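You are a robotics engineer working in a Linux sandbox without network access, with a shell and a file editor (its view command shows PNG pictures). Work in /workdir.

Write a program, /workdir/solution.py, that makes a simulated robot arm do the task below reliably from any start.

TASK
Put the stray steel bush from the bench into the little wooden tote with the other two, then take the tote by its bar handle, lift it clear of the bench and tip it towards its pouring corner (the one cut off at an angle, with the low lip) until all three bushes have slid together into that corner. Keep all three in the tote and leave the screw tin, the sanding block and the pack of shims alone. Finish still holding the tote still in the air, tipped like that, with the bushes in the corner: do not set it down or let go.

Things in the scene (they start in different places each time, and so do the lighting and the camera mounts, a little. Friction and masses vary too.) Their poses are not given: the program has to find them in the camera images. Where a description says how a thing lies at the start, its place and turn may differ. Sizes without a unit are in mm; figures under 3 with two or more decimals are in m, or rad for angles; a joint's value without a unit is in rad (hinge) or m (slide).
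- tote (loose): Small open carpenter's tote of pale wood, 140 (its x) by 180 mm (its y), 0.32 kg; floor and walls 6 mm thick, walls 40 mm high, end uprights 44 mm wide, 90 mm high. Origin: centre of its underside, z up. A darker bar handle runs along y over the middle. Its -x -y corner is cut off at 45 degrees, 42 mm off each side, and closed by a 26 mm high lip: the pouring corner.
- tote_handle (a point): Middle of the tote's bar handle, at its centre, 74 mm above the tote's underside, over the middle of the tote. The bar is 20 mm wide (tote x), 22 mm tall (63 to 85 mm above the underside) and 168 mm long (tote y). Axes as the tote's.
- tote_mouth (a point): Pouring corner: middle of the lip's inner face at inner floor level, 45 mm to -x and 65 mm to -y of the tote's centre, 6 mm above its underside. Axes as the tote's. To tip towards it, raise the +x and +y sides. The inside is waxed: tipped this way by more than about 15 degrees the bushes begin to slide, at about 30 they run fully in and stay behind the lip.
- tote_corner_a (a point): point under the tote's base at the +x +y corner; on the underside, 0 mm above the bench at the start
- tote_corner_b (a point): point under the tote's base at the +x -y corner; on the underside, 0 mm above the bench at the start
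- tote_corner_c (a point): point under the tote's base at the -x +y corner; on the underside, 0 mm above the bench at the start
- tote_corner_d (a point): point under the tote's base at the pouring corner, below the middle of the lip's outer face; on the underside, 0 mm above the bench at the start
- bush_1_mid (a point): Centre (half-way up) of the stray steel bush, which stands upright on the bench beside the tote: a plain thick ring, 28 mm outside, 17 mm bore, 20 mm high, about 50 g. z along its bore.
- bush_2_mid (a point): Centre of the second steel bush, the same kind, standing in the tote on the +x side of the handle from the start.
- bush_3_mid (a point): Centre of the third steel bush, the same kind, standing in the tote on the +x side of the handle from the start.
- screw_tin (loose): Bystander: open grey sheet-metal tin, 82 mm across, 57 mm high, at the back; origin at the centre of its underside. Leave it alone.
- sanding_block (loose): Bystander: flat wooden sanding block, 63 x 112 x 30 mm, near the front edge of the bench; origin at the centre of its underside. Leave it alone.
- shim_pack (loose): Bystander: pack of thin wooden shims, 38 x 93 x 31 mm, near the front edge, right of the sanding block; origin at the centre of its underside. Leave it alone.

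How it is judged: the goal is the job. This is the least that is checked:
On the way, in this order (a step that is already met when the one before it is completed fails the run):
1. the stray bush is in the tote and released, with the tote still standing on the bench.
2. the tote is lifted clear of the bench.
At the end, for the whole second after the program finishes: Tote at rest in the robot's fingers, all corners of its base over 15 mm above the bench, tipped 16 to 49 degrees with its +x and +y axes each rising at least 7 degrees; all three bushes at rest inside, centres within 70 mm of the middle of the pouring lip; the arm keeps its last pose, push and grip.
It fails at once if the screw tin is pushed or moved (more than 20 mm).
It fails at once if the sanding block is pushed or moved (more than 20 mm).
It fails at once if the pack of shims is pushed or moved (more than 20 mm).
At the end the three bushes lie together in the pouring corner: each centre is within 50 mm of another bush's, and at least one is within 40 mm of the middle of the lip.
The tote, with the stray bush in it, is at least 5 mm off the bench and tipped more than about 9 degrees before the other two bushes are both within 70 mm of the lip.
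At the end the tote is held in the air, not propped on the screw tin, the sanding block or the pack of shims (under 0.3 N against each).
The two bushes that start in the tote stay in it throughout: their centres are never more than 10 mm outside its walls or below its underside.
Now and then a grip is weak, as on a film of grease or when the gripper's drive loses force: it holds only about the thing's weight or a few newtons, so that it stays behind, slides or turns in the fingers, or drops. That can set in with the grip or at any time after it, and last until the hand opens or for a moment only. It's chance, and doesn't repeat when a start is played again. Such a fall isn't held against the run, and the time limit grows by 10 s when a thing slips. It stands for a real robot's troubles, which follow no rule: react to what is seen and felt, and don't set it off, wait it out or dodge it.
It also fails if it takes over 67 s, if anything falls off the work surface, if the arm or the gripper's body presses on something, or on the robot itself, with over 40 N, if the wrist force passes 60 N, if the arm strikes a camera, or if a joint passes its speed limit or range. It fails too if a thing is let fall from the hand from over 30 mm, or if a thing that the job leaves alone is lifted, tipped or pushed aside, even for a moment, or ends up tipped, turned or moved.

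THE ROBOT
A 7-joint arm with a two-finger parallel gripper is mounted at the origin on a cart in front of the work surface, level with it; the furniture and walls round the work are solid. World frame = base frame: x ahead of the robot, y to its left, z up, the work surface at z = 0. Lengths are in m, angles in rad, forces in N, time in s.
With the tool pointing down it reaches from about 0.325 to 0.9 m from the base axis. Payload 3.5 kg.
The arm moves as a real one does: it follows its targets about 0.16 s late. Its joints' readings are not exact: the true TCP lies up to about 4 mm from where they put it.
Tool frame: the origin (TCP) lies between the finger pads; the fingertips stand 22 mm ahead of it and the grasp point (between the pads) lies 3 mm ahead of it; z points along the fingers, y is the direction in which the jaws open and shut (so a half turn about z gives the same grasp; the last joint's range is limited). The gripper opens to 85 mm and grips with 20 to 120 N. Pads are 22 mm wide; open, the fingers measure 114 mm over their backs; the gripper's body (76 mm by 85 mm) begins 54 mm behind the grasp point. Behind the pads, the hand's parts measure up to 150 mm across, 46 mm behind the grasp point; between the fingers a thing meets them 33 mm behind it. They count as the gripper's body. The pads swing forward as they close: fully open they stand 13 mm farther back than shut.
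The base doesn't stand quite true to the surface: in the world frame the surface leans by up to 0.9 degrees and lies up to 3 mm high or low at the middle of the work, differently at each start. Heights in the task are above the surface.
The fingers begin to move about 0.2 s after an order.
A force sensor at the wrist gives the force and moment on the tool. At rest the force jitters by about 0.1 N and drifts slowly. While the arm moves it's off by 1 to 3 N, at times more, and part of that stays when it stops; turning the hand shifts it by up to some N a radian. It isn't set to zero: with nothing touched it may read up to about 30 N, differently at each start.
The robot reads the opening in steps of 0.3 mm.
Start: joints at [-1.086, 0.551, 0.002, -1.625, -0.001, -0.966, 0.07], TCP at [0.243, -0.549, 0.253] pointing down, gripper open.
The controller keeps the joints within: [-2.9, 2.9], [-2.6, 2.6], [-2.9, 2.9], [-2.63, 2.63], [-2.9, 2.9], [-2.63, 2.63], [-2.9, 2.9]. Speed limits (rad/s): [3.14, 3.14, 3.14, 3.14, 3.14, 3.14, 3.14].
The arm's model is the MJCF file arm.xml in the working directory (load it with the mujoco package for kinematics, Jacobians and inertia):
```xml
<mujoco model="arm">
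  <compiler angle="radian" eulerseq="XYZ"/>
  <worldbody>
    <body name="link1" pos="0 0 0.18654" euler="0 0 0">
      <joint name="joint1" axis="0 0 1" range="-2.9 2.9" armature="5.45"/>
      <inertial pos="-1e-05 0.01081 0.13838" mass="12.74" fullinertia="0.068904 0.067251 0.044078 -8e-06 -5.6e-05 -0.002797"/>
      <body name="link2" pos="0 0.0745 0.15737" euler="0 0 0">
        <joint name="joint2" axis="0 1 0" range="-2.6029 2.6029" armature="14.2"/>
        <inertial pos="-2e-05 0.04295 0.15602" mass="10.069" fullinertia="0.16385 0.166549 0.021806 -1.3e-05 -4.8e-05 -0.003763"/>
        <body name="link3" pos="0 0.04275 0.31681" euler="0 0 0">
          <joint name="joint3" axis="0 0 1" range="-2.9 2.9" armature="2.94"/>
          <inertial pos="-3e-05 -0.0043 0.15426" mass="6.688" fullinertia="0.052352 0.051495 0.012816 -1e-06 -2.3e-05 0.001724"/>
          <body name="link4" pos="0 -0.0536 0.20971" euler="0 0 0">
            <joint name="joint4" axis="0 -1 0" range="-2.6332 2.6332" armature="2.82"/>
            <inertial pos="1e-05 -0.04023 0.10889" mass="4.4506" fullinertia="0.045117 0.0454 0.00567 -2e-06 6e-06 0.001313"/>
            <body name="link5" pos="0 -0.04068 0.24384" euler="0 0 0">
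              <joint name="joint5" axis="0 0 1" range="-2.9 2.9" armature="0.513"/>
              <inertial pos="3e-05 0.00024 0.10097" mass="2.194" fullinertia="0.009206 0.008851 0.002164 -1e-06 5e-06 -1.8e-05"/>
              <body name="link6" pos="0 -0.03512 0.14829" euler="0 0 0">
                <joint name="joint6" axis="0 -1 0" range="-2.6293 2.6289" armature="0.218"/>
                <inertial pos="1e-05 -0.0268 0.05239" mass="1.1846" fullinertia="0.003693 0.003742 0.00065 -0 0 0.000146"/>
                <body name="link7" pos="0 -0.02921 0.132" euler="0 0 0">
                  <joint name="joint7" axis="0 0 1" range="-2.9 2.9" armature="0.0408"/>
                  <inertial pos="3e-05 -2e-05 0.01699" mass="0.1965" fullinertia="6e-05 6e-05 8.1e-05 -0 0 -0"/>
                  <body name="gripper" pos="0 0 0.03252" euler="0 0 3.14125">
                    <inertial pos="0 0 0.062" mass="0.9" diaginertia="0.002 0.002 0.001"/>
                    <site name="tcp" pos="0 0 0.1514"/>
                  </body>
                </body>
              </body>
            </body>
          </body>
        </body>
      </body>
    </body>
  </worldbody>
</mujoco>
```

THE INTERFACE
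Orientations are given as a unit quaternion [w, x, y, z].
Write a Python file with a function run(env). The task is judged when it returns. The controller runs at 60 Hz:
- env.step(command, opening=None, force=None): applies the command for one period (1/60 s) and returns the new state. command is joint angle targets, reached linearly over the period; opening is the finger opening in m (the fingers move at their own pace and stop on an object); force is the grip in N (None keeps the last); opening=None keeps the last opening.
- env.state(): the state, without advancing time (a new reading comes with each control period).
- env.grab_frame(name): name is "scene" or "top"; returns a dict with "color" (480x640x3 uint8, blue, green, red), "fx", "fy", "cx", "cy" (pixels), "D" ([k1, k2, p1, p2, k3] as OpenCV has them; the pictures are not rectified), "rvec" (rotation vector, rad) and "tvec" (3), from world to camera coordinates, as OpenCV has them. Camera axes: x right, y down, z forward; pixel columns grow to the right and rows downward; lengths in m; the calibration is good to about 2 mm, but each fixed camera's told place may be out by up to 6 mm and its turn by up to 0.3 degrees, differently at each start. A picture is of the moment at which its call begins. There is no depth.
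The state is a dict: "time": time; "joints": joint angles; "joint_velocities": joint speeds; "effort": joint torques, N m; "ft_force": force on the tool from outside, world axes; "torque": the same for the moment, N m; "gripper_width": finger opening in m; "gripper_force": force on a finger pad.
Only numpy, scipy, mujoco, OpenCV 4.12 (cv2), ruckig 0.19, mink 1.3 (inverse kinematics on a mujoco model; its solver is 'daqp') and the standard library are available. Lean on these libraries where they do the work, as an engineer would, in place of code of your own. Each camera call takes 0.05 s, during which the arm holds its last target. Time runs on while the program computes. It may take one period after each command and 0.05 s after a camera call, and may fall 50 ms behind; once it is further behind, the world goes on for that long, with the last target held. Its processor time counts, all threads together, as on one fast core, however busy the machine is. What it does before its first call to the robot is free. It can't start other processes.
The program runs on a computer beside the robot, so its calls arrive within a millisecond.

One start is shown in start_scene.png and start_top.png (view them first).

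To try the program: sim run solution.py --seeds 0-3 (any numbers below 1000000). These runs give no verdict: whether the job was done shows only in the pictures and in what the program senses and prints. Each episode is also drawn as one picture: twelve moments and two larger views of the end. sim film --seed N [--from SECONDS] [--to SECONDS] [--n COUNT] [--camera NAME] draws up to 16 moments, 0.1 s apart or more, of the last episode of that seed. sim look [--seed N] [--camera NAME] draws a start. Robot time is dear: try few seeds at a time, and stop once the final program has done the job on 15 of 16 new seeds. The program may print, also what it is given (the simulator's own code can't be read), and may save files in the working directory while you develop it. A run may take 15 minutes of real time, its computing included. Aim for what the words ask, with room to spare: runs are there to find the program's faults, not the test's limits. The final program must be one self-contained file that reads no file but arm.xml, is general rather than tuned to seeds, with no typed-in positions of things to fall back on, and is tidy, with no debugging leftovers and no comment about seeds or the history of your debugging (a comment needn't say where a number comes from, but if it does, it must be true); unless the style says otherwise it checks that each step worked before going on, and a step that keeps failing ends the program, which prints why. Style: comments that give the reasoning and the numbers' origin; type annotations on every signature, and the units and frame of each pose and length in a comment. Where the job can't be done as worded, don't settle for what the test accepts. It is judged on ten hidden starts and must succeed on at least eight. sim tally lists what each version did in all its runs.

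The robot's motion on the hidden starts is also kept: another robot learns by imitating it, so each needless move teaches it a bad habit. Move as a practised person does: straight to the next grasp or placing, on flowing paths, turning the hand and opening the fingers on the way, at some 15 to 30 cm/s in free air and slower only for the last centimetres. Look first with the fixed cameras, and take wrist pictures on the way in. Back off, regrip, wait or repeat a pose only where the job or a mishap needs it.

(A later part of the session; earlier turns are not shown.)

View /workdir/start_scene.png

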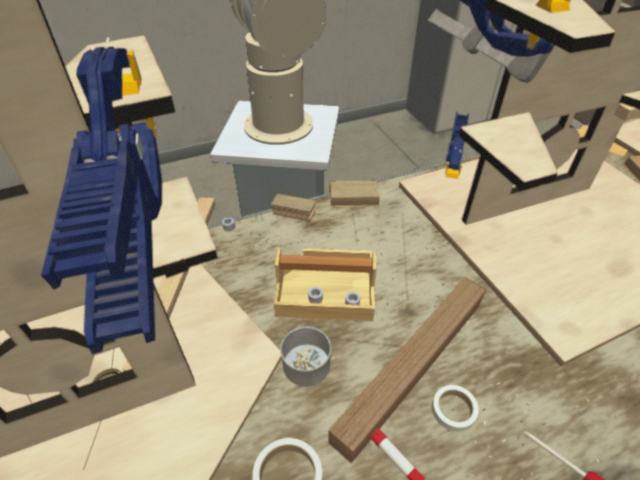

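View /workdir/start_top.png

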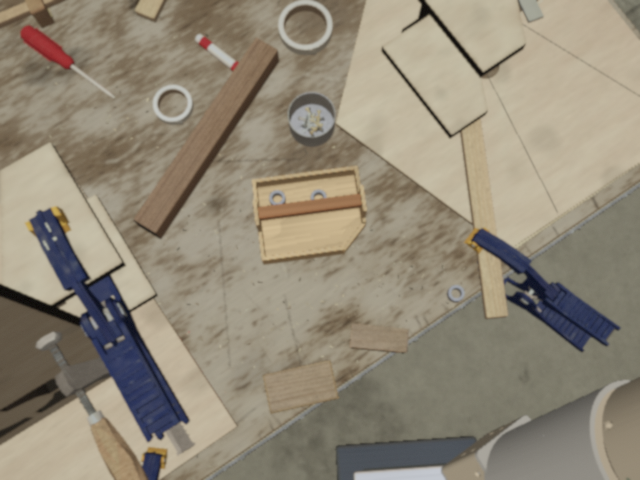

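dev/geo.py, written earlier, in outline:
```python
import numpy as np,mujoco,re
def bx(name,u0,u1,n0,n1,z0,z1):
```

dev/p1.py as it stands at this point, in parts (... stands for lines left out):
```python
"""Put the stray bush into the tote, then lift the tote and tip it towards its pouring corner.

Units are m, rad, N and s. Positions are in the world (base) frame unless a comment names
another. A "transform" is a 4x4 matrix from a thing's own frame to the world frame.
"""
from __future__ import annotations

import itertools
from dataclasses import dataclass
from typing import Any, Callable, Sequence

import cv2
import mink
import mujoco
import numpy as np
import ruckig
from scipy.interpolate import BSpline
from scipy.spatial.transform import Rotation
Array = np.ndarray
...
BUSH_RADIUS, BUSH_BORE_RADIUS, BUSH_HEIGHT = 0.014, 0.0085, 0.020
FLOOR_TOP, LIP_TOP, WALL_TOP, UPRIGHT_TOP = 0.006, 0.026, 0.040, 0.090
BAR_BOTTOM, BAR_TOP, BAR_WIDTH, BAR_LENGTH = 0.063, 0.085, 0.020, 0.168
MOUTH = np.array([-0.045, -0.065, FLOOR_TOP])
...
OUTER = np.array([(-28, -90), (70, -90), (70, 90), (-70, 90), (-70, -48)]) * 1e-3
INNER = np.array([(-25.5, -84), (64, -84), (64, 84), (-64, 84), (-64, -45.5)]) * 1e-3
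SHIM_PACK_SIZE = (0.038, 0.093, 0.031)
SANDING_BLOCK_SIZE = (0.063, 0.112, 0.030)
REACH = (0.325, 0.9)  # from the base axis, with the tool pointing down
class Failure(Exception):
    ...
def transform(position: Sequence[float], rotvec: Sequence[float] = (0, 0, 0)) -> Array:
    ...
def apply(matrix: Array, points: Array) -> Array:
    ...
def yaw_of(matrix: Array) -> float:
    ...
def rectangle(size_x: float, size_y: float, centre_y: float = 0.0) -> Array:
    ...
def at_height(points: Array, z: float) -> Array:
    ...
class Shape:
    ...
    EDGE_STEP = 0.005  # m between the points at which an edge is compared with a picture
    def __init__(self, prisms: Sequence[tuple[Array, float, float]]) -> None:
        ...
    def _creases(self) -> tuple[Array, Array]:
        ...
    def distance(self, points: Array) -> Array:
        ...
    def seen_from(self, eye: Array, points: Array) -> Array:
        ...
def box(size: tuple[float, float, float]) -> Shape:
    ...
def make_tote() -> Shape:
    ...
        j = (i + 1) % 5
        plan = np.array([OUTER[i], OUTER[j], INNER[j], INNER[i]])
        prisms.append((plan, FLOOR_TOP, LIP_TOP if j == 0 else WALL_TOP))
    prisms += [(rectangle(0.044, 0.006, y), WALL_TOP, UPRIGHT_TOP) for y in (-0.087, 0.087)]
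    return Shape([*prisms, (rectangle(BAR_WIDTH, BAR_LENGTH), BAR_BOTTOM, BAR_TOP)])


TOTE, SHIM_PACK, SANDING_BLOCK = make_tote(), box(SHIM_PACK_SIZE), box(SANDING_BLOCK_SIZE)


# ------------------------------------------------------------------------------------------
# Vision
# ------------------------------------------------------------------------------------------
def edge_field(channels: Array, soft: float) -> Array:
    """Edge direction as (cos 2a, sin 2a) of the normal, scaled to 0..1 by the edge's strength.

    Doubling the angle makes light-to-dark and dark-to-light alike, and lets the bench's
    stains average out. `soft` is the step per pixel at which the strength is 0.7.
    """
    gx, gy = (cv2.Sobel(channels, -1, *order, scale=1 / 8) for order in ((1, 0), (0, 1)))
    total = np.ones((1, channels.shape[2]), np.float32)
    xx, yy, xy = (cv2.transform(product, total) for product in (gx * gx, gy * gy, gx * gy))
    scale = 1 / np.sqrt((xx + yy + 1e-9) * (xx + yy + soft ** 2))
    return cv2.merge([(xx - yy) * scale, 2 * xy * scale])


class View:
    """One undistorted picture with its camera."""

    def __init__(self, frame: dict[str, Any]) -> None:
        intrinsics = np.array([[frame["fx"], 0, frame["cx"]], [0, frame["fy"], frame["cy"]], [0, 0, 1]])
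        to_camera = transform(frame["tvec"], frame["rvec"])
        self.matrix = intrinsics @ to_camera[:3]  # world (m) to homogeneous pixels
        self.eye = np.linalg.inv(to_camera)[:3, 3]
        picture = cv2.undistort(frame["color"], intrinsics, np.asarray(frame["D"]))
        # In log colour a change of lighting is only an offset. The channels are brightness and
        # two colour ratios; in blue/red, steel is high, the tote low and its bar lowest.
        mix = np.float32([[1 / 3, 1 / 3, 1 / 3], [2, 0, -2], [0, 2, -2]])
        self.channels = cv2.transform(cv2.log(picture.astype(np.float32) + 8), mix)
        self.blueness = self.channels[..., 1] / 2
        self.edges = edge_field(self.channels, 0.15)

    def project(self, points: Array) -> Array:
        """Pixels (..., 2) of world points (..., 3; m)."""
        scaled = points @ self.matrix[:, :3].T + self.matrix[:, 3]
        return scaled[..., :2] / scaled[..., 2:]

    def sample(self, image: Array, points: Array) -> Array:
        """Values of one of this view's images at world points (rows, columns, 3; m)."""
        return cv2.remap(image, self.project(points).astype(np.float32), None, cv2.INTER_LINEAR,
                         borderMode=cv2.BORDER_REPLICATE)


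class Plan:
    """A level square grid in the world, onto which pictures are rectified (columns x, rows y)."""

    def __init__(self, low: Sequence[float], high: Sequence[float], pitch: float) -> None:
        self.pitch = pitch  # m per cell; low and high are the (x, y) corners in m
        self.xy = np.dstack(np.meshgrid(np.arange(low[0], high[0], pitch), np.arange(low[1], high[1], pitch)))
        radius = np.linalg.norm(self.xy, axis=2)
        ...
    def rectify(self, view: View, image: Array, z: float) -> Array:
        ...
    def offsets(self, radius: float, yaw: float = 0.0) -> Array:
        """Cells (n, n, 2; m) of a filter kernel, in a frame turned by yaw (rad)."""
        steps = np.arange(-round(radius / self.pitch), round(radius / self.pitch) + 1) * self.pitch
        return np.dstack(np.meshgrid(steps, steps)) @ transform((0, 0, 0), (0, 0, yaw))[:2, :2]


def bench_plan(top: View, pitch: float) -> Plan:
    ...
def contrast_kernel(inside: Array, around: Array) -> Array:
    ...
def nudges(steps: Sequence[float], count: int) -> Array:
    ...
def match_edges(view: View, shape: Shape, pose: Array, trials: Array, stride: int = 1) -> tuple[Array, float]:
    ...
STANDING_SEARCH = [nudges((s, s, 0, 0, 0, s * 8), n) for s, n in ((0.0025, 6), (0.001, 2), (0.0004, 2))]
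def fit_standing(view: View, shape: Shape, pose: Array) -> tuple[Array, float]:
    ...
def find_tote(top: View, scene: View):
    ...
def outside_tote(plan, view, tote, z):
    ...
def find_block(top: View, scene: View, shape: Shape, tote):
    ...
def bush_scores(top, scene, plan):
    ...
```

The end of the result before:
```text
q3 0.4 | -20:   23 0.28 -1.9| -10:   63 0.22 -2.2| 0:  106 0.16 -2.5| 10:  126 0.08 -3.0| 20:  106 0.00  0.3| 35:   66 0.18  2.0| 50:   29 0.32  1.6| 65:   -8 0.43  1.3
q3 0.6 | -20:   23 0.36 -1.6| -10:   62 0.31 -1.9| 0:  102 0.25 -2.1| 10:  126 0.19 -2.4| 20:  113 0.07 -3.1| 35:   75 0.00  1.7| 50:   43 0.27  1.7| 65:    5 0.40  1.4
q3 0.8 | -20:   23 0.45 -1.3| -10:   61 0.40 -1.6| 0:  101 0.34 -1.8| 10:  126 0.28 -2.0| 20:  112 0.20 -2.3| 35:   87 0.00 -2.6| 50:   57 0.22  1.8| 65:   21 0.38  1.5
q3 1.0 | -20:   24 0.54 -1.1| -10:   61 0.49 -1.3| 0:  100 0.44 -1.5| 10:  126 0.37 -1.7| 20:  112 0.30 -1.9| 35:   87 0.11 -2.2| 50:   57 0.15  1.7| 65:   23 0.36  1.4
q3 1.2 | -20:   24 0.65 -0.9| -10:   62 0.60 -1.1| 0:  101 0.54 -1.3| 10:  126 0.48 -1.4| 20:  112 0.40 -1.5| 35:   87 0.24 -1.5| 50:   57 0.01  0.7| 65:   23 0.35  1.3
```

```bash
cd /workdir; python - <<'E'
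s=open('dev/p1.py').read()
head=s[:s.index('TOTE, SHIM_PACK, SANDING_BLOCK =')]
head=head.replace("from dataclasses import dataclass\n","")
open('dev/head.txt','w').write(head)
E
cat > dev/body.txt <<'E'
def make_hand(opening: float) -> Shape:
    """Envelope of fingers, links and body at an opening (m); origin at the TCP, z up the wrist."""
    fingers = [(rectangle(0.022, 0.0145, side * (opening + 0.0145) / 2), -FINGERTIP, 0.012) for side in (-1, 1)]
    return Shape([*fingers,
                  (rectangle(0.027, opening + 0.060), 0.012, 0.030),
                  (rectangle(0.039, opening + 0.095), 0.030, 0.075),
                  (rectangle(0.076, 0.085), 0.051, 0.130)])


FINGERTIP = 0.022  # m from the TCP to the fingertips
OPEN = 0.054  # m; leaves 13 mm either side of a bush and 17 mm either side of the bar
TOTE, SHIM_PACK, SANDING_BLOCK = make_tote(), box(SHIM_PACK_SIZE), box(SANDING_BLOCK_SIZE)
OPEN_HAND, SHUT_HAND = make_hand(OPEN), make_hand(2 * BUSH_RADIUS)
Placed = tuple[Shape, Array]  # a thing and its transform


def clearance(points: Array, things: Sequence[Placed]) -> Array:
    """Distance (m) from each set of world points (..., n, 3; m) to the nearest of the things."""
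    return np.min([shape.distance(apply(np.linalg.inv(pose), points)).min(-1) for shape, pose in things], axis=0)


# ------------------------------------------------------------------------------------------
# Vision
# ------------------------------------------------------------------------------------------
def edge_field(channels: Array, soft: float) -> Array:
    """Edge direction as (cos 2a, sin 2a) of the normal, scaled to 0..1 by the edge's strength.

    Doubling the angle makes light-to-dark and dark-to-light alike, and lets the bench's
    stains average out. `soft` is the step per pixel at which the strength is 0.7.
    """
    gx, gy = (cv2.Sobel(channels, -1, *order, scale=1 / 8) for order in ((1, 0), (0, 1)))
    total = np.ones((1, channels.shape[2]), np.float32)
    xx, yy, xy = (cv2.transform(product, total) for product in (gx * gx, gy * gy, gx * gy))
    scale = 1 / np.sqrt((xx + yy + 1e-9) * (xx + yy + soft ** 2))
    return cv2.merge([(xx - yy) * scale, 2 * xy * scale])


class View:
    """One undistorted picture with its camera."""

    def __init__(self, frame: dict[str, Any]) -> None:
        intrinsics = np.array([[frame["fx"], 0, frame["cx"]], [0, frame["fy"], frame["cy"]], [0, 0, 1]])
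        to_camera = transform(frame["tvec"], frame["rvec"])
        self.matrix = intrinsics @ to_camera[:3]  # world (m) to homogeneous pixels
        self.eye = np.linalg.inv(to_camera)[:3, 3]
        picture = cv2.undistort(frame["color"], intrinsics, np.asarray(frame["D"]))
        # In log colour a change of lighting is only an offset. The channels are brightness and
        # two colour ratios; in blue/red, steel is high, the tote low and its bar lowest.
        mix = np.float32([[1 / 3, 1 / 3, 1 / 3], [2, 0, -2], [0, 2, -2]])
        self.channels = cv2.transform(cv2.log(picture.astype(np.float32) + 8), mix)
        self.blueness = self.channels[..., 1] / 2
        self.edges = edge_field(self.channels, 0.15)

    def move_camera(self, offset: Array) -> None:
        """Correct the camera's told place by an offset (m)."""
        self.matrix, self.eye = self.matrix @ transform(-offset), self.eye + offset

    def project(self, points: Array) -> Array:
        """Pixels (..., 2) of world points (..., 3; m)."""
        scaled = points @ self.matrix[:, :3].T + self.matrix[:, 3]
        return scaled[..., :2] / scaled[..., 2:]

    def sample(self, image: Array, points: Array) -> Array:
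        """Values of one of this view's images at world points (rows, columns, 3; m)."""
        return cv2.remap(image, self.project(points).astype(np.float32), None, cv2.INTER_LINEAR,
                         borderMode=cv2.BORDER_REPLICATE)

    def uncovered(self, things: Sequence[Placed]) -> Array:
        """Image that is 0 on the things' outlines, grown by 2 pixels, and 1 elsewhere."""
        mask = np.ones(self.blueness.shape, np.float32)
        for shape, pose in things:
            for plan, bottom, top in shape.prisms:
                corners = self.project(apply(pose, np.vstack([at_height(plan, bottom), at_height(plan, top)])))
                cv2.fillConvexPoly(mask, cv2.convexHull(corners.round().astype(np.int32)), 0)
        return cv2.erode(mask, np.ones((5, 5)))


class Plan:
    """A level square grid in the world, onto which pictures are rectified (columns x, rows y)."""

    def __init__(self, low: Array, high: Array, pitch: float) -> None:
        self.pitch = pitch  # m per cell; low and high are the (x, y) corners in m
        self.xy = np.dstack(np.meshgrid(np.arange(low[0], high[0], pitch), np.arange(low[1], high[1], pitch)))
        radius = np.linalg.norm(self.xy, axis=2)
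        self.reachable = (radius > REACH[0]) & (radius < REACH[1])

    @classmethod
    def around(cls, tote: Array, pitch: float) -> Plan:
        """The grid (pitch in m) over the bench within 0.36 m of the tote."""
        return cls(tote[:2, 3] - 0.36, tote[:2, 3] + 0.36, pitch)

    def rectify(self, view: View, image: Array, z: float) -> Array:
        """One of the view's images as it would lie on the plane at height z (m)."""
        x, y = self.xy[0, 0]
        cell_to_world = np.array([[self.pitch, 0, x], [0, self.pitch, y], [0, 0, z], [0, 0, 1]])
        return cv2.warpPerspective(image, view.matrix @ cell_to_world, self.xy.shape[1::-1],
                                   flags=cv2.INTER_LINEAR | cv2.WARP_INVERSE_MAP, borderMode=cv2.BORDER_REPLICATE)

    def offsets(self, radius: float, yaw: float = 0.0) -> Array:
        """Cells (n, n, 2; m) of a filter kernel, in a frame turned by yaw (rad)."""
        steps = np.arange(-round(radius / self.pitch), round(radius / self.pitch) + 1) * self.pitch
        return np.dstack(np.meshgrid(steps, steps)) @ transform((0, 0, 0), (0, 0, yaw))[:2, :2]

    def mean(self, image: Array, inner: float, outer: float) -> Array:
        """Mean of a rectified image over a ring (radii in m) round each cell."""
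        radius = np.linalg.norm(self.offsets(outer), axis=2)
        return mean_over(image, (radius >= inner) & (radius <= outer))

    def peak(self, score: Array) -> tuple[float, Array]:
        """The highest score and its place (x, y; m)."""
        return float(score.max()), self.xy.reshape(-1, 2)[score.argmax()]

    def best_pose(self, score_at: Callable[[float], Array]) -> Array:
        """Transform on the bench at which a score map, given per yaw (rad), is highest."""
        peaks = [(*self.peak(score_at(yaw)), yaw) for yaw in np.radians(np.arange(0, 180, 6))]
        _, place, yaw = max(peaks, key=lambda peak: peak[0])
        return transform((*place, 0), (0, 0, yaw))


def mean_over(image: Array, weights: Array) -> Array:
    """Weighted mean of an image round each cell."""
    return cv2.filter2D(image, -1, (weights / weights.sum()).astype(np.float32))


def nudges(steps: Sequence[float], count: int) -> Array:
    """Transforms on a grid of +-count steps along (x, y, z; m) and about (x, y, z; rad)."""
    grid = np.array(list(itertools.product(
        *(np.arange(-count, count + 1) * step if step else [0.0] for step in steps))))
    stack = np.tile(np.eye(4), (len(grid), 1, 1))
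    stack[:, :3, :3] = Rotation.from_rotvec(grid[:, 3:]).as_matrix()
    stack[:, :3, 3] = grid[:, :3]
    return stack


# Coarse-to-fine searches, as moves in the tote's frame. Standing, it can be off along the bench
# and in yaw; in the jaws, it can slide along the pads and swing about the line between them.
BAR_CENTRE = transform((0, 0, (BAR_BOTTOM + BAR_TOP) / 2))
STANDING_SEARCH = [nudges((s, s, 0, 0, 0, 8 * s), n) for s, n in ((0.003, 7), (0.001, 2), (0.0004, 2))]
HELD_SEARCH = [BAR_CENTRE @ nudges((0, s, s, 20 * s, 0, 0), n) @ np.linalg.inv(BAR_CENTRE)
               for s, n in ((0.003, 8), (0.001, 2), (0.0004, 2))]
GOOD_FIT = 0.35  # a tote in full view fits at about 0.6, clutter at under 0.3


def fit_tote(view: View, pose: Array, search: Sequence[Array]) -> tuple[Array, float]:
    """The transform near `pose` at which the tote's edges fit the picture best, and the fit (0..1)."""
    for level, moves in enumerate(search):
        seen = TOTE.seen_from(apply(np.linalg.inv(pose), view.eye), TOTE.edge_points)
        chosen = np.flatnonzero(seen)[::1 if level else 4]
        points, directions = TOTE.edge_points[chosen], TOTE.edge_directions[chosen]
        along = view.project(apply(pose, points + 0.001 * directions)) - view.project(apply(pose, points))
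        angle = 2 * np.arctan2(along[:, 0], -along[:, 1])
        weight = np.linalg.norm(along, axis=1)  # an edge seen end-on counts for little
        wanted = np.stack([np.cos(angle), np.sin(angle)], axis=1) * (weight / weight.sum())[:, None]
        trials = pose @ moves
        fits = view.sample(view.edges, apply(trials, points)).reshape(len(trials), -1) @ wanted.ravel()
        pose = trials[fits.argmax()]
    return pose, float(fits.max())


def find_tote(top: View, scene: View) -> tuple[Array, Array]:
    """The standing tote's transform as each of the two cameras has it."""
    rows, columns = top.blueness.shape
    ground = np.array([(0, 0, 1), (columns, 0, 1), (0, rows, 1), (columns, rows, 1)]) @ np.linalg.inv(
        top.matrix[:, [0, 1, 3]]).T
    ground = ground[:, :2] / ground[:, 2:]
    plan = Plan(ground.min(0), np.minimum(ground.max(0), REACH[1]), 0.004)
    blueness = plan.rectify(top, top.blueness, BAR_TOP)
    blueness = np.minimum(blueness, np.median(blueness))  # so that blue clutter makes no contrast

    def bar_score(yaw: float) -> Array:
        """How much redder a strip of the bar's size is than the strips on both sides of it."""
        x, y = np.moveaxis(plan.offsets(0.088, yaw), 2, 0)
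        left, bar, right = (
            mean_over(blueness, (np.abs(x - side * BAR_WIDTH) < BAR_WIDTH / 2) & (np.abs(y) < BAR_LENGTH / 2))
            for side in (-1, 0, 1))
        return (np.minimum(left, right) - bar) * plan.reachable

    # The bar leaves a half turn open; the edges of the cut corner settle it.
    guess = plan.best_pose(bar_score)
    ways = [[fit_tote(view, guess @ transform((0, 0, 0), (0, 0, turn)), STANDING_SEARCH) for view in (top, scene)]
            for turn in (0.0, np.pi)]
    (by_top, top_fit), (by_scene, scene_fit) = max(ways, key=lambda way: way[0][1] + way[1][1])
    if min(top_fit, scene_fit) < GOOD_FIT:
        raise Failure(f"no tote is seen standing on the bench (edge fits {top_fit:.2f}, {scene_fit:.2f})")
    return by_top, by_scene


def find_blocks(views: Sequence[View], tote: Array) -> list[Placed]:
    """Shim pack and sanding block, by their top faces' outlines, on which the cameras agree."""
    plan = Plan.around(tote, 0.004)
    height = SHIM_PACK_SIZE[2]
    field = sum(edge_field(plan.rectify(view, cv2.GaussianBlur(view.channels, (0, 0), 0.8), height), 0.05)
                * plan.rectify(view, view.uncovered([(TOTE, tote)]), height)[..., None] for view in views)

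    def outline_score(size: Sequence[float], yaw: float) -> Array:
        """Edges along the long sides plus edges across them at the ends."""
        beyond = np.abs(plan.offsets(0.068, yaw)) - np.array(size[:2]) / 2
        line, sides = np.exp(-0.5 * (beyond.max(2) / 0.002) ** 2), beyond[..., 0] > beyond[..., 1]
        kernel = line * sides / (line * sides).sum() - line * ~sides / (line * ~sides).sum()
        return cv2.filter2D(field @ np.float32([np.cos(2 * yaw), np.sin(2 * yaw)]), -1, kernel.astype(np.float32))

    return [(shape, plan.best_pose(partial(outline_score, size)))
            for shape, size in ((SHIM_PACK, SHIM_PACK_SIZE), (SANDING_BLOCK, SANDING_BLOCK_SIZE))]


def find_standing_bush(top: View, scene: View, tote: Array) -> Array:
    """Place (x, y; m) of the stray bush: a steel ring from above and a steel spot from the side."""
    plan = Plan.around(tote, 0.0015)
    above, side = plan.rectify(top, top.blueness, BUSH_HEIGHT), plan.rectify(scene, scene.blueness, BUSH_HEIGHT / 2)
    rim = plan.mean(above, BUSH_BORE_RADIUS, BUSH_RADIUS)
    ring = rim - np.maximum(plan.mean(above, 0, 0.006), plan.mean(above, 0.017, 0.023))
    spot = plan.mean(side, 0, 0.012) - plan.mean(side, 0.018, 0.024)
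    painted = cv2.dilate(above, np.ones((31, 31))) > np.median(above) + 0.6  # far bluer than steel
    on_bench = plan.rectify(top, top.uncovered([(TOTE, tote)]), BUSH_HEIGHT)
    score, place = plan.peak(ring * on_bench * (plan.reachable & ~painted & (spot > 0.05)))
    if score < 0.09:  # a bush scores about 0.2
        raise Failure("no stray bush is seen on the bench")
    return place


def find_fallen_bush(view: View, before: View, hiding: Sequence[Placed], tote: Array) -> Array | None:
    """Place (x, y; m) of a bush, upright or lying, as a steel spot that `before` doesn't have."""
    plan, z = Plan.around(tote, 0.002), 0.013  # m, the middle of what a camera sees of a bush
    free = plan.rectify(view, view.uncovered(hiding), z)
    change = plan.rectify(view, view.blueness - before.blueness, z) * free
    spot = plan.mean(change, 0, BUSH_RADIUS) - 2 * plan.mean(np.abs(change), 0.021, 0.027)
    score, place = plan.peak(spot * plan.reachable)
    whole = plan.mean(free, 0, BUSH_RADIUS).ravel()[np.argmax(spot * plan.reachable)] > 0.9
    return place if score > 0.08 and whole else None


def find_bushes_in_tote(views: Sequence[View], tote: Array, hand: Placed) -> list[Array]:
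    """Places (x, y; m, tote frame) on the floor where all that is seen of a bush's room is steel."""
    plan = Plan(INNER.min(0) + 0.002, INNER.max(0), 0.004)
    seen, steel = np.zeros((2, *plan.xy.shape[:2]), np.float32)
    heights = FLOOR_TOP + np.array([0.005, 0.017])
    for view, z in itertools.product(views, heights):
        points = at_height(plan.xy, z)
        clear = TOTE.seen_from(apply(np.linalg.inv(tote), view.eye), points.reshape(-1, 3)).reshape(seen.shape)
        clear &= view.sample(view.uncovered([hand]), apply(tote, points)) > 0.99
        blueness = view.sample(view.blueness, apply(tote, points))
        wood = np.median(view.sample(view.blueness, apply(tote, TOTE.edge_points)[None]))
        seen += clear
        steel += clear & (blueness > wood + 0.3)  # steel is 0.5 or more above the wood
    seen, steel = (plan.mean(count / (len(views) * len(heights)), 0.007, 0.013) for count in (seen, steel))
    inside = np.all(np.abs(plan.xy) < INNER.max(0) - 0.011, axis=2)
    score = steel / (seen + 0.05) * inside  # the 0.05 discounts places that are all but hidden
    bushes = []
    while score.max() > 0.55:
        bushes.append(plan.peak(score)[1])
        score[np.linalg.norm(plan.xy - bushes[-1], axis=2) < 0.024] = 0
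    return bushes


class Cameras:
    """The two fixed cameras, brought to agree on where the tote stands."""

    def __init__(self, env: Any) -> None:
        self.env = env
        self.offsets = {"top": np.zeros(3), "scene": np.zeros(3)}  # m, corrections to the told places

    def look(self, name: str) -> View:
        """Take a picture."""
        view = View(self.env.grab_frame(name))
        view.move_camera(self.offsets[name])
        return view

    def survey(self) -> tuple[Array, dict[str, View]]:
        """With the arm out of the way: the tote's transform, and both pictures."""
        views = {name: self.look(name) for name in self.offsets}
        by_top, by_scene = find_tote(views["top"], views["scene"])
        # The cameras' errors are independent, so a mean beats either. The scene camera is the
        # nearer, but it looks down at a slant, which makes it the worse along its line of sight.
        gap = by_scene[:3, 3] - by_top[:3, 3]
        sight = (by_scene[:3, 3] - views["scene"].eye) * (1, 1, 0)
        lengthwise = sight * (gap @ sight) / (sight @ sight)
        place = by_top[:3, 3] + 0.35 * lengthwise + 0.55 * (gap - lengthwise)
        for name, pose in (("top", by_top), ("scene", by_scene)):
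            self.offsets[name] += place - pose[:3, 3]
            views[name].move_camera(place - pose[:3, 3])
        return transform(place, (0, 0, yaw_of(by_top + by_scene))), views


# ------------------------------------------------------------------------------------------
# Motion. A hand pose is (x, y, z, tilt_x, tilt_y, yaw, elbow): the TCP's position (m); a tilt
# about a level axis (rotation vector, rad), applied to the downward-pointing hand whose tool x
# axis has the heading yaw (rad), the jaws moving across that heading; and joint 3 (rad).
# ------------------------------------------------------------------------------------------
PERIOD, LAG = 1 / 60, 0.16  # s; the control period, and how late the arm follows
CRUISE, ACCELERATION, JERK = 0.27, 0.7, 5.0  # m/s, m/s^2, m/s^3 along a path
TURN_RADIUS = 0.15  # m of path that one rad of turning counts for
TOOL_DOWN = np.diag([1.0, -1.0, -1.0, 1.0])  # between the tool frame and the hand's (z up the wrist)
# The elbow and the wrist's motor stick out to the arm's left, where tall work overhangs the bench.
# With joint 3 at this angle (rad) the elbow is out to the right and the motor trails behind; it
# also keeps the wrist from straightening, where it is singular.
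ELBOW = 1.05
# In that posture joint 7 is in mid-range when the hand's yaw is this far (rad) left of its bearing.
EASY_YAW = 1.0


def hand_transform(pose: Array) -> Array:
    """Transform of the hand (origin at the TCP, z up the wrist) at a hand pose."""
    return transform(pose[:3], (pose[3], pose[4], 0)) @ transform((0, 0, 0), (0, 0, pose[5]))


def upright(position: Sequence[float], yaw: float) -> Array:
    """The hand pose that points straight down at a TCP position (m) and yaw (rad)."""
    return np.array([*position, 0, 0, yaw, ELBOW])


def raised(pose: Array, height: float) -> Array:
    """A hand pose moved up by a height (m)."""
    return pose + (0, 0, height, 0, 0, 0, 0)


def bearing(position: Array) -> float:
    """Heading (rad) from the base to a position (m)."""
    return float(np.arctan2(position[1], position[0]))


def nearest_turn(angle: float, target: float, period: float = np.pi) -> float:
    """The angle plus whole periods that is nearest the target (all rad)."""
    return angle + period * round((target - angle) / period)


def curve(corners: Sequence[Array], count: int) -> Array:
    """Hand poses along a curve that rounds off the corners and touches each inner leg's middle."""
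    degree = min(2, len(corners) - 1)
    knots = np.r_[[0] * degree, np.linspace(0, 1, len(corners) - degree + 1), [1] * degree]
    return BSpline(knots, np.array(corners), degree)(np.linspace(0, 1, count))


class Robot:
    """Arm and gripper, driven by hand poses."""

    def __init__(self, env: Any) -> None:
        self.env = env
        model = mujoco.MjModel.from_xml_path("arm.xml")
        self.planned, self.measured = mink.Configuration(model), mink.Configuration(model)
        self.tool_task = mink.FrameTask("tcp", "site", position_cost=1.0, orientation_cost=0.3)
        self.elbow_task = mink.PostureTask(model, cost=[0, 0, 0.01, 0, 0, 0, 0])
        self.limits = [mink.ConfigurationLimit(model, min_distance_from_limits=0.03),
                       mink.VelocityLimit(model, {model.joint(i).name: 2.5 for i in range(model.njnt)})]
        self.state = env.state()
        self.planned.update(self.state["joints"])
        hand = self.hand()
        self.pose = np.r_[hand[:3, 3], np.cross((0, 0, 1), hand[:3, 2])[:2], yaw_of(hand), self.state["joints"][2]]
        self.trail = deque([self.pose], maxlen=round(LAG / PERIOD) + 1)  # the arm is now at the oldest
        self.forces = deque([self.state["ft_force"]], maxlen=3)

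    @property
    def width(self) -> float:
        """Opening of the fingers (m)."""
        return self.state["gripper_width"]

    @property
    def push(self) -> float:
        """Upward force on the tool (N, with the sensor's offset), less single-sample spikes."""
        return float(np.median([force[2] for force in self.forces]))

    def hand(self) -> Array:
        """The hand's transform by the joints' readings."""
        self.measured.update(self.state["joints"])
        return self.measured.get_transform_frame_to_world("tcp", "site").as_matrix() @ TOOL_DOWN

    def step(self, pose: Array, opening: float | None = None, force: float | None = None) -> None:
        """Command a hand pose, and an opening (m) and a grip (N), for one period."""
        self.tool_task.set_target(mink.SE3.from_matrix(hand_transform(pose) @ TOOL_DOWN))
        self.elbow_task.set_target(np.full(7, pose[6]))
        velocity = mink.solve_ik(self.planned, [self.tool_task, self.elbow_task], PERIOD, "daqp",
                                 damping=1e-6, limits=self.limits)
        self.planned.integrate_inplace(velocity, PERIOD)
        self.state = self.env.step(self.planned.q.copy(), opening=opening, force=force)
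        self.pose = pose
        self.trail.append(pose)
        self.forces.append(self.state["ft_force"])

    def hold(self, seconds: float, opening: float | None = None, force: float | None = None) -> None:
        """Keep the pose for a time (s)."""
        for _ in range(round(seconds / PERIOD)):
            self.step(self.pose, opening, force)

    def grip(self, force: float) -> None:
        """Close the fingers with a force (N) and wait until they have moved and stopped."""
        widths = deque([self.width], maxlen=5)
        start = self.width
        for _ in range(round(1.2 / PERIOD)):
            self.step(self.pose, 0.0, force)
            widths.append(self.width)
            if self.width < start - 0.003 and np.ptp(widths) < 0.0005:
                return

    def move(self, corners: Sequence[Array], speed: float = CRUISE, creep: tuple[float, float] | None = None,
             opening: float | None = None, until: Callable[[], bool] = lambda: False) -> bool:
        """Follow the curve through the corners; brake and give False once `until` holds.

        `creep` is the length (m) and speed (m/s) of a slow last stretch.
        """
        path = curve([self.pose, *corners], 400)
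        legs = np.diff(path[:, :6], axis=0) * (1, 1, 1, TURN_RADIUS, TURN_RADIUS, TURN_RADIUS)
        arc = np.r_[0, np.cumsum(np.linalg.norm(legs, axis=1))]
        stages = [(arc[-1], 0.0, speed)]  # each is (end, speed at the end, top speed)
        if creep:
            stages = [(arc[-1] - creep[0], creep[1], speed)] * bool(arc[-1] > 1.5 * creep[0]) + [(arc[-1], 0.0, creep[1])]
        timing, now, then = ruckig.Ruckig(1, PERIOD), ruckig.InputParameter(1), ruckig.OutputParameter(1)
        now.max_acceleration, now.max_jerk = [ACCELERATION], [JERK]
        stopped = False
        for end, end_speed, top_speed in stages:
            now.target_position, now.target_velocity, now.max_velocity = [end], [end_speed], [top_speed]
            working = True
            while working:
                working = timing.update(now, then) == ruckig.Result.Working
                then.pass_to_input(now)
                self.step(np.array([np.interp(then.new_position[0], arc, column) for column in path.T]), opening)
                if not stopped and until():
                    stopped = working = True
                    now.control_interface, now.target_velocity = ruckig.ControlInterface.Velocity, [0.0]
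                    now.max_acceleration, now.max_jerk = [3 * ACCELERATION], [20 * JERK]
            if stopped:
                break
        return not stopped

    def lower(self, corners: Sequence[Array], speed: float = CRUISE, creep: tuple[float, float] | None = None,
              opening: float | None = None, until: Callable[[], bool] = lambda: False) -> bool:
        """As `move`, but if the tool meets something, go back to where it touched and give False."""
        free, touched = self.push, []

        def stop() -> bool:
            if self.push > free + CONTACT:
                touched.append(self.trail[0])
            return bool(touched) or until()

        arrived = self.move(corners, speed, creep, opening, stop)
        if touched:
            self.move([raised(touched[0], 0.001)])
        return arrived


# ------------------------------------------------------------------------------------------
# The job
# ------------------------------------------------------------------------------------------
CONTACT = 10.0  # N of upward force; the sensor is off by 1 to 3 N in motion
TRIES = 4  # for each step
BUSH_GRIP, BAR_GRIP, LIGHT_GRIP = 40.0, 80.0, 20.0  # N
HOLDING = 0.012  # m; fingers that have closed beyond this are empty
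# TCP height (m) over what a bush stands on. The fingertips stay 8 mm up, which covers the error
# in the bench's height and keeps the gripper's body above the bar when the bush is set down.
BUSH_GRASP = FINGERTIP + 0.008
# Where the bush goes, in x (m, tote frame): in the empty half, as far from the wall as the finger
# links are from the bar, about 10 mm.
SPOT_X = -0.040
BAR_GRASP = 0.074  # m, TCP height over the tote's underside: the middle of the bar
TIP = np.radians(34)  # the bushes run fully in at about 30 degrees; 49 is the limit
STEEP_TIP = np.radians(42)  # for a bush that sticks
LIFT = 0.065  # m under the lowest corner: above the screw tin (57 mm), the tallest bystander
# How far right (rad) of straight back at the base the pouring corner may point. The wrist
# follows the tilt, and this keeps it in the gap between the tall work on either side.
POUR_HEADINGS = (np.radians(-5), np.radians(15))
IN_CORNER = 0.062  # m from the middle of the lip; three bushes packed there reach 53 mm at most


def leaning_right(pose: Array) -> Array:
    """A hand pose over the tote with the wrist leant right, away from the overhang.

    The lean (12 degrees at most) grows with height, as the fingers come out from beside the bar.
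    """
    lean = np.radians(12) * np.clip((pose[2] - 0.07) / 0.06, 0, 1)
    heading = bearing(pose)
    return np.r_[pose[:3], lean * np.cos(heading), lean * np.sin(heading), pose[5:]]


class Job:
    """The task's steps, and what is known of the scene."""

    def __init__(self, env: Any) -> None:
        self.robot, self.cameras = Robot(env), Cameras(env)
        self.start = self.robot.pose
        self.tote, self.background = self.cameras.survey()
        top, scene = self.background["top"], self.background["scene"]
        self.stray: Array | None = find_standing_bush(top, scene, self.tote)  # (x, y; m) while on the bench
        self.blocks = find_blocks([top, scene], self.tote)
        self.in_tote = find_bushes_in_tote([top, scene], self.tote, (OPEN_HAND, self.robot.hand()))
        # Paint the bush out, so that these pictures show the bare bench to compare later ones with.
        bush = (BUSH_BOX, transform((*self.stray, 0)))
        for view in self.background.values():
            patch = view.uncovered([bush]) == 0
            view.blueness[patch] = np.median(view.blueness[(cv2.dilate(patch.astype(np.uint8), np.ones((7, 7))) > 0) & ~patch])

    def say(self, text: str) -> None:
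        """Print a line of the log."""
        print(f"{self.robot.state['time']:5.1f} s  {text}")

    def run(self) -> None:
        """Do the steps in order, repeating one that fails."""
        bush_tries = tote_tries = 0
        while True:
            if self.stray is not None:
                bush_tries += 1
                if bush_tries > TRIES:
                    raise Failure(f"the bush wasn't got into the tote in {TRIES} tries")
                self.put_bush_in_tote(bush_tries)
            else:
                tote_tries += 1
                if tote_tries > TRIES:
                    raise Failure(f"the tote wasn't held tipped in {TRIES} tries")
                if self.lift_and_tip():
                    return

    # ---- the bush ----

    def free_spot(self) -> Array:
        """Hand pose that stands a bush in the tote, jaws along the bar, clear of the other bushes."""
        def room(y: float) -> float:
            gaps = [np.linalg.norm(np.maximum(np.abs(bush - (SPOT_X, y)) - (0.011, 0.030), 0)) for bush in self.in_tote]
            return min([*gaps, BUSH_RADIUS + 0.005]) - 0.1 * abs(y)

        y = max(np.arange(-0.02, 0.021, 0.01), key=room)
        # 2 mm of air under the bush allows for the bench's lean between the two places.
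        position = apply(self.tote, np.array([SPOT_X, y, FLOOR_TOP + BUSH_GRASP + 0.002]))
        easy = bearing(position) + EASY_YAW
        yaw = nearest_turn(yaw_of(self.tote), np.clip(self.robot.pose[5], easy - 0.9, easy + 0.9))
        return upright(position, yaw)

    def bush_grasp(self, yaw: float, attempt: int) -> Array:
        """Grasp of the stray bush as near a yaw (rad) and as upright as the room round it allows."""
        easy = bearing(self.stray) + EASY_YAW
        options = []
        for turn, lean in itertools.product(np.radians(np.arange(-90, 91, 15)), np.radians([0, -12, 12])):
            pose = upright((*self.stray, BUSH_GRASP), yaw + turn)
            pose[3:5] = lean * np.array([-np.sin(pose[5]), np.cos(pose[5])])
            pose[:2] += hand_transform(pose)[:2, 2] * (BUSH_GRASP - BUSH_HEIGHT / 2)
            if abs(pose[5] - easy) < 2.5:
                # After two misses, jaws turned a quarter make up for a sideways error in its place.
                options.append((pose, abs(abs(turn) - (np.pi / 2 if attempt > 2 else 0)) + 8 * abs(lean)))
        points = apply(np.array([hand_transform(pose) for pose, _ in options]), OPEN_HAND.edge_points[::4])
        to_blocks, to_tote = clearance(points, self.blocks), clearance(points, [(TOTE, self.tote)])
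        costs = np.array([cost for _, cost in options])
        best = np.argmax(2 * np.minimum(to_blocks, 0.02) + np.minimum(to_tote, 0.015) - 0.002 * costs)
        if to_blocks[best] < 0:
            raise Failure("the bush can't be taken without touching the shims or the sanding block")
        return options[best][0]

    def carry_path(self, grasp: Array, spot: Array) -> list[Array]:
        """Corners of the lowest arch from a grasp to the spot that clears the tote and the blocks."""
        points = np.vstack([SHUT_HAND.edge_points[::6], BUSH_BOX.edge_points[::3] - (0, 0, BUSH_GRASP)])
        for height in np.arange(0.06, 0.15, 0.02):
            corners = [raised(grasp, height / 3), raised(grasp, height),
                       leaning_right(raised(spot, height)), raised(spot, height / 2), spot]
            path = curve([grasp, *corners], 40)
            gaps = clearance(apply(np.array([hand_transform(pose) for pose in path]), points),
                             [(TOTE, self.tote), *self.blocks])
            from_ends = np.minimum(*(np.linalg.norm(path[:, :2] - end[:2], axis=1) for end in (grasp, spot)))
            if np.all((gaps > 0.015) | (gaps > from_ends + 0.007) | (from_ends < 0.001)):
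                break
        return corners

    def way_to(self, target: Array, height: float) -> list[Array]:
        """Corners of a way from here that comes down on a hand pose from a TCP height (m)."""
        here = self.robot.pose
        over = raised(target, height - target[2])
        corners = [over, raised(target, (height - target[2]) / 2), target]
        if here[2] < height:
            corners = [raised(here, (height - here[2]) * 0.7), leaning_right(raised(here, height - here[2])), *corners]
        return corners

    def put_bush_in_tote(self, attempt: int) -> None:
        """One try at moving the stray bush; afterwards `stray` is None or its new place."""
        robot = self.robot
        spot = self.free_spot()
        grasp = self.bush_grasp(spot[5], attempt)
        carry = self.carry_path(grasp, spot)
        beside = np.linalg.norm(robot.pose[:2] - grasp[:2]) < 0.02
        way = self.way_to(grasp, 0.07 if beside and robot.pose[2] < 0.1 else 0.16)
        if not robot.lower(way, creep=(0.012, 0.06), opening=OPEN) and robot.pose[2] > grasp[2] + 0.006:
            self.say("the hand met something on its way down to the bush")
            return self.look_again()
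        robot.grip(BUSH_GRIP)
        if robot.width < HOLDING:
            self.say("the fingers closed on nothing")
            return self.look_again()
        self.say(f"holding the bush ({robot.width * 1000:.0f} mm)")

        robot.lower(carry, creep=(0.015, 0.05), until=lambda: robot.width < HOLDING)
        if robot.width < HOLDING:
            self.say("the bush slipped out")
            return self.look_again()
        # A bush that has slid down the pads touches early; higher up it is on the wall or the bar.
        for _ in range(TRIES):
            if robot.pose[2] < spot[2] + 0.012:
                break
            on_wall = robot.pose[2] < spot[2] + WALL_TOP
            self.say(f"the bush met the tote's {'wall' if on_wall else 'bar'}; moving over")
            spot[:3] += self.tote[:3, 0] * (0.006 if on_wall else -0.006)
            robot.lower([raised(robot.pose, 0.01), raised(spot, robot.pose[2] + 0.01 - spot[2]), spot], speed=0.05)
        else:
            raise Failure("the bush won't go down into the tote")
        robot.hold(LAG, opening=0.044)  # 8 mm either side of the bush
        held = robot.width > HOLDING
        self.follow_tote(self.cameras.look("scene"))
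        robot.hold(0.1)
        if not held:
            self.say("the bush slipped out")
            return self.look_again()
        self.stray = None
        self.say("the bush stands in the tote")

    # ---- looking after a mishap ----

    def follow_tote(self, scene: View) -> bool:
        """Update the standing tote's transform, if it is seen near its last place."""
        pose, fit = fit_tote(scene, self.tote, STANDING_SEARCH)
        if fit > GOOD_FIT:
            self.tote = pose
        return fit > GOOD_FIT

    def account_for_bushes(self, views: dict[str, View]) -> bool:
        """Find a bush on the bench, or else all three in the tote."""
        hand = (OPEN_HAND, self.robot.hand())
        self.in_tote = find_bushes_in_tote(list(views.values()), self.tote, hand)
        for name, view in views.items():
            self.stray = find_fallen_bush(view, self.background[name], [hand, (TOTE, self.tote)], self.tote)
            if self.stray is not None:
                return True
        return len(self.in_tote) >= 3

    def look_again(self) -> None:
        """Open the hand and find the tote and the bushes; move the arm aside only if it has to."""
        robot = self.robot
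        if robot.pose[2] < 0.07:
            robot.move([raised(robot.pose, 0.07 - robot.pose[2])], opening=OPEN)
        robot.hold(0.5, opening=OPEN)  # for the fingers to open and what fell to come to rest
        scene = self.cameras.look("scene")
        if self.follow_tote(scene) and self.account_for_bushes({"scene": scene}):
            return
        self.say("moving aside for the top camera")
        # Half-way back to the start the arm is out of the top camera's view of the work.
        aside = upright((*(self.start[:2] + self.tote[:2, 3]) / 2, 0.2), robot.pose[5] - 0.6)
        robot.move(self.way_to(aside, 0.2)[:-3] + [aside])
        robot.hold(LAG)
        self.tote, views = self.cameras.survey()
        if not self.account_for_bushes(views):
            raise Failure(f"{len(self.in_tote)} bushes are seen in the tote and none on the bench")

    # ---- the tote ----

    def tipped(self, grasp: Array, lift: float, angle: float, turn: float) -> Array:
        """Hand pose that holds the tote over its place, turned (rad) about the vertical, tipped by an
        angle (rad) towards its corner, and with its lowest corner `lift` (m) above the bench."""
        level = transform((0, 0, 0), (0, 0, yaw_of(self.tote) + turn))
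        axis = apply(level, np.array([1.0, -1.0, 0.0])) / np.sqrt(2)
        tote = transform((0, 0, 0), angle * axis) @ level
        tote[:3, 3] = *grasp[:2], lift - apply(tote, at_height(OUTER, 0))[:, 2].min()
        return np.r_[apply(tote, np.array([0, 0, BAR_GRASP])), angle * axis[:2], grasp[5] + turn, ELBOW]

    def lift_and_tip(self) -> bool:
        """One try at taking the tote and tipping it; True if it ends held with the bushes in the corner."""
        robot = self.robot
        back = bearing(self.tote[:3, 3]) + np.pi
        heading = nearest_turn(yaw_of(self.tote) + 1.25 * np.pi - back, 0, 2 * np.pi)
        turn = np.clip(heading, *POUR_HEADINGS) - heading
        # Of the two ways round, the one that leaves joint 7 room for the turn and the tilt.
        yaw = nearest_turn(yaw_of(self.tote) + turn + np.pi / 2, back - np.pi + EASY_YAW) - turn
        grasp = upright((*self.tote[:2, 3], BAR_GRASP), yaw)
        astride = np.linalg.norm(robot.pose[:2] - grasp[:2]) < 0.012 and abs(robot.pose[5] - yaw) < 0.2
        # At 0.135 m the fingertips are 28 mm above the bar, and can swing across it.
        way = [grasp] if astride else self.way_to(grasp, 0.135 if robot.pose[2] < 0.135 else 0.16)
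        arrived = robot.lower(way, speed=0.22, opening=OPEN)
        if arrived:
            robot.grip(BAR_GRIP)
        if not arrived or abs(robot.width - BAR_WIDTH) > 0.005:
            self.say(f"the fingers missed the bar ({robot.width * 1000:.0f} mm)")
            self.look_again()
            return False
        self.say(f"holding the bar ({robot.width * 1000:.0f} mm)")

        # Straight up past the bystanders first; then the turn and the tilt blend in.
        way = [raised(grasp, 0.04), self.tipped(grasp, LIFT + 0.005, 0, 0),
               self.tipped(grasp, LIFT, TIP / 2, 0.7 * turn), self.tipped(grasp, LIFT, TIP, turn)]
        for swing in (0.3, -0.3, 0.0, None):
            robot.move(way, speed=0.15, until=lambda: robot.width < HOLDING)
            if robot.width > HOLDING:
                robot.hold(LAG + 0.35)  # the bushes need a moment to run in and stop
            if robot.width < HOLDING:
                self.say("the tote slipped out")
                self.look_again()
                return False
            scene = self.cameras.look("scene")
            held = self.held_tote(scene, yaw - yaw_of(self.tote))
            if held is None:
                self.set_down(grasp)
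                return False
            bushes = find_bushes_in_tote([scene], held, (SHUT_HAND, robot.hand()))
            distances = sorted(float(np.linalg.norm(bush - MOUTH[:2])) for bush in bushes)
            self.say(f"tipped {np.degrees(np.arccos(held[2, 2])):.0f} degrees; bushes seen at "
                     f"{[round(d * 1000) for d in distances]} mm from the lip")
            return True
        raise Failure("the bushes don't all slide into the corner")

    def held_tote(self, scene: View, twist: float) -> Array | None:
        """Transform of the tote in the air, or None if the grip isn't sound.

        `twist` (rad) is the hand's yaw in the tote's frame.
        """
        expected = self.robot.hand() @ transform((0, 0, -BAR_GRASP), (0, 0, -twist))
        pose, fit = fit_tote(scene, expected, HELD_SEARCH)
        slip = np.linalg.inv(expected @ BAR_CENTRE) @ pose @ BAR_CENTRE
        slide, swing = np.linalg.norm(slip[:3, 3]), Rotation.from_matrix(slip[:3, :3]).magnitude()
        squeeze = self.robot.state["gripper_force"]
        self.say(f"fit {fit:.2f} slide {slip[:3,3].round(4)} swing {np.degrees(swing):.1f} squeeze {squeeze:.0f}")
        if fit > GOOD_FIT and slide < 0.012 and swing < np.radians(6) and squeeze > BAR_GRIP / 2:
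            return pose
        self.say(f"the grip isn't sound: slid {slide * 1000:.0f} mm, swung {np.degrees(swing):.0f} degrees, "
                 f"squeeze {squeeze:.0f} N, edge fit {fit:.2f}")
        return None

    def set_down(self, grasp: Array) -> None:
        """Stand the tote back where it was taken at a grasp, and let go for a fresh grip."""
        robot = self.robot
        robot.step(robot.pose, force=LIGHT_GRIP)  # lets the bench level a tote that has swung
        robot.lower([raised(grasp, LIFT + 0.02), raised(grasp, LIFT), grasp], speed=0.15, creep=(0.04, 0.04))
        self.look_again()


def run(env: Any) -> None:
    """Do the job, or print why it was given up."""
    try:
        Job(env).run()
    except Failure as failure:
        print(f"Stopped: {failure}")
E
cat dev/head.txt dev/body.txt | sed 's/^import itertools/import itertools\nfrom collections import deque\nfrom functools import partial/; s/^OPEN_HAND, SHUT_HAND = .*/&\nBUSH_BOX = box((2 * BUSH_RADIUS, 2 * BUSH_RADIUS, BUSH_HEIGHT))/' > solution.py
cat > dev/kin.py <<'E'
"""Offline kinematic dry run against the capsule model (no simulator)."""
import sys,os;sys.path.insert(0,'dev');sys.path.insert(0,'.')
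import geo,numpy as np,solution as S
from multiprocessing import Pool
class Env:
    def __init__(s): s.q=np.array([-1.086,.551,.002,-1.625,-.001,-.966,.07]);s.t=0;s.Q=[];s.w=.085;s.goal=.085;s.obj=.026
    def state(s): return dict(time=s.t,joints=s.q,ft_force=np.zeros(3),gripper_width=s.w,gripper_force=80)
    def step(s,q,opening=None,force=None):
        s.q=q;s.t+=1/60;s.Q.append(q)
        if force==S.BAR_GRIP:s.obj=.019
        if opening is not None:s.goal=opening
        s.w+=np.clip(max(s.goal,s.obj)-s.w,-.002,.002);return s.state()
def trial(c):
    x,y,yaw,bx,by=c;e=Env();j=S.Job.__new__(S.Job);j.robot=S.Robot(e);j.start=j.robot.pose
    j.tote=S.transform((x,y,0),(0,0,np.radians(yaw)));j.stray=np.array([bx,by]);j.blocks=[(S.SHIM_PACK,S.transform((.36,.13,0)))];j.in_tote=[]
    class C: look=lambda s,n:None
    j.cameras=C();j.follow_tote=lambda v:True;marks=[];j.say=lambda t:marks.append(len(e.Q))
    class Done(Exception):pass
    def h(*a): raise Done
    j.held_tote=h
    P=[];st=j.robot.step
    def step(p,*a,**k): st(p,*a,**k);P.append((p,j.robot.hand()))
    j.robot.step=step
    try:j.run()
    except Done:pass
    Q=np.array(e.Q);ph=np.split(np.arange(len(Q)),marks)
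    cl=[min(geo.clear(q) for q in Q[p[::3]]) for p in ph]
    err=max(np.linalg.norm(p[:3]-h[:3,3]) for p,h in P)
    H=np.array([h for p,h in P]);pts=S.apply(H[ph[2]],S.make_hand(.05).edge_points[::3])
    z=H[ph[2],2,3];g=S.clearance(pts,[(S.TOTE,j.tote)])
    return '%s t %.1f '%(np.round(c,2),e.t)+' '.join('%3.0f %s/%s'%(k[0]*1e3,k[1][4:],k[2][2:]) for k in cl)+' | v %.1f q5 %.1f q7 %.1f..%.1f q6 %.2f q4 %.2f err %.1f apex %.3f gap %.0f'%(abs(np.diff(Q,axis=0)).max()*60,Q[:,4].min(),Q[:,6].min(),Q[:,6].max(),abs(Q[:,5]).min(),Q[:,3].min(),err*1e3,H[ph[1],2,3].max(),g[z>.06].min()*1e3)
if __name__=='__main__':
    np.set_printoptions(suppress=True,linewidth=200)
    C=[(.53,.31,-55,.47,.1),(.45,.27,-50,.46,.05),(.53,.31,-25,.44,0),(.52,.3,10,.51,.09),(.52,.3,52,.56,.04),(.58,.16,50,.43,.02),(.58,.16,-50,.42,-.02),(.45,.2,45,.55,.02),(.57,.3,-50,.57,.06),(.57,.3,30,.5,-.01),(.45,.22,0,.48,.06),(.54,.24,13,.478,.068)]
    for r in Pool(4).map(trial,C):print(r)
E
export OMP_NUM_THREADS=1 OPENBLAS_NUM_THREADS=1; python dev/kin.py
```

```text
[  0.53   0.31 -55.     0.47   0.1 ] t 12.1 118 6_0/Rup  19 5_1/Lclamp  18 5_1/Lclamp  39 5_1/Lclamp | v 2.4 q5 -2.2 q7 -1.1..1.5 q6 0.54 q4 -2.60 err 0.2 apex 0.154 gap 1
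[  0.45   0.27 -50.     0.46   0.05] t 12.0 113 per_0/Rlow  30 5_1/Lclamp  30 5_1/Lclamp  43 5_1/Lclamp | v 2.5 q5 -2.9 q7 -1.2..2.0 q6 0.37 q4 -2.60 err 14.2 apex 0.154 gap 1
[  0.53   0.31 -25.     0.44   0.  ] t 11.2 121 6_0/Rup  28 5_1/Lclamp  27 5_1/Lclamp  39 5_1/Lup | v 2.5 q5 -2.2 q7 0.1..2.1 q6 0.50 q4 -2.60 err 1.9 apex 0.154 gap 1
[ 0.52  0.3  10.    0.51  0.09] t 11.3  81 6_0/Rup  52 5_1/Lclamp  47 5_1/Lclamp  45 5_1/Lclamp | v 2.5 q5 -2.5 q7 -0.4..1.5 q6 0.09 q4 -2.60 err 13.0 apex 0.154 gap 1
[ 0.52  0.3  52.    0.56  0.04] t 11.5  18 per_0/Rlow  20 per_0/Rlow  48 5_1/Lclamp  46 5_1/Lclamp | v 2.5 q5 -2.5 q7 -1.1..1.2 q6 0.09 q4 -2.60 err 9.7 apex 0.095 gap 1
[ 0.58  0.16 50.    0.43  0.02] t 11.1 135 6_0/Rup  77 per_0/Rlow  50 6_0/Rup  85 6_0/Rup | v 2.5 q5 -2.5 q7 -1.3..1.2 q6 0.09 q4 -2.60 err 8.8 apex 0.095 gap 1
[  0.58   0.16 -50.     0.42  -0.02] t 10.9 139 6_0/Rup  80 6_0/Rup  91 6_0/Rup  94 4_1/Rup | v 2.5 q5 -2.3 q7 0.1..2.4 q6 0.49 q4 -2.60 err 1.0 apex 0.154 gap 1
[ 0.45  0.2  45.    0.55  0.02] t 11.6  18 per_0/Rlow  18 per_0/Rlow 102 5_1/Lclamp  99 5_1/Lclamp | v 2.5 q5 -2.9 q7 -1.0..1.5 q6 0.01 q4 -2.60 err 33.0 apex 0.154 gap 1
[  0.57   0.3  -50.     0.57   0.06] t 11.5  18 per_0/Rlow  26 per_0/Rlow  40 5_1/Lclamp  56 5_1/Lup | v 2.5 q5 -2.1 q7 0.1..2.4 q6 0.59 q4 -2.54 err 0.2 apex 0.154 gap 1
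[ 0.57  0.3  30.    0.5  -0.01] t 11.1  59 6_0/Rup  62 per_0/Rlow  62 5_1/Lup  59 5_1/Lup | v 2.5 q5 -2.3 q7 -0.8..1.1 q6 0.14 q4 -2.52 err 8.6 apex 0.095 gap 1
[0.45 0.22 0.   0.48 0.06] t 11.1  98 per_0/Rlow  88 5_1/Lclamp  86 5_1/Lclamp  82 3_1/Lclamp | v 2.5 q5 -1.7 q7 -0.9..2.6 q6 0.00 q4 -2.60 err 26.0 apex 0.154 gap 1
[ 0.54  0.24 13.    0.48  0.07] t 10.7 102 6_0/Rlow 102 6_0/Rlow 103 5_1/Lclamp 100 5_1/Lup | v 2.5 q5 -2.5 q7 -0.5..1.4 q6 0.09 q4 -2.60 err 13.1 apex 0.095 gap 1
```

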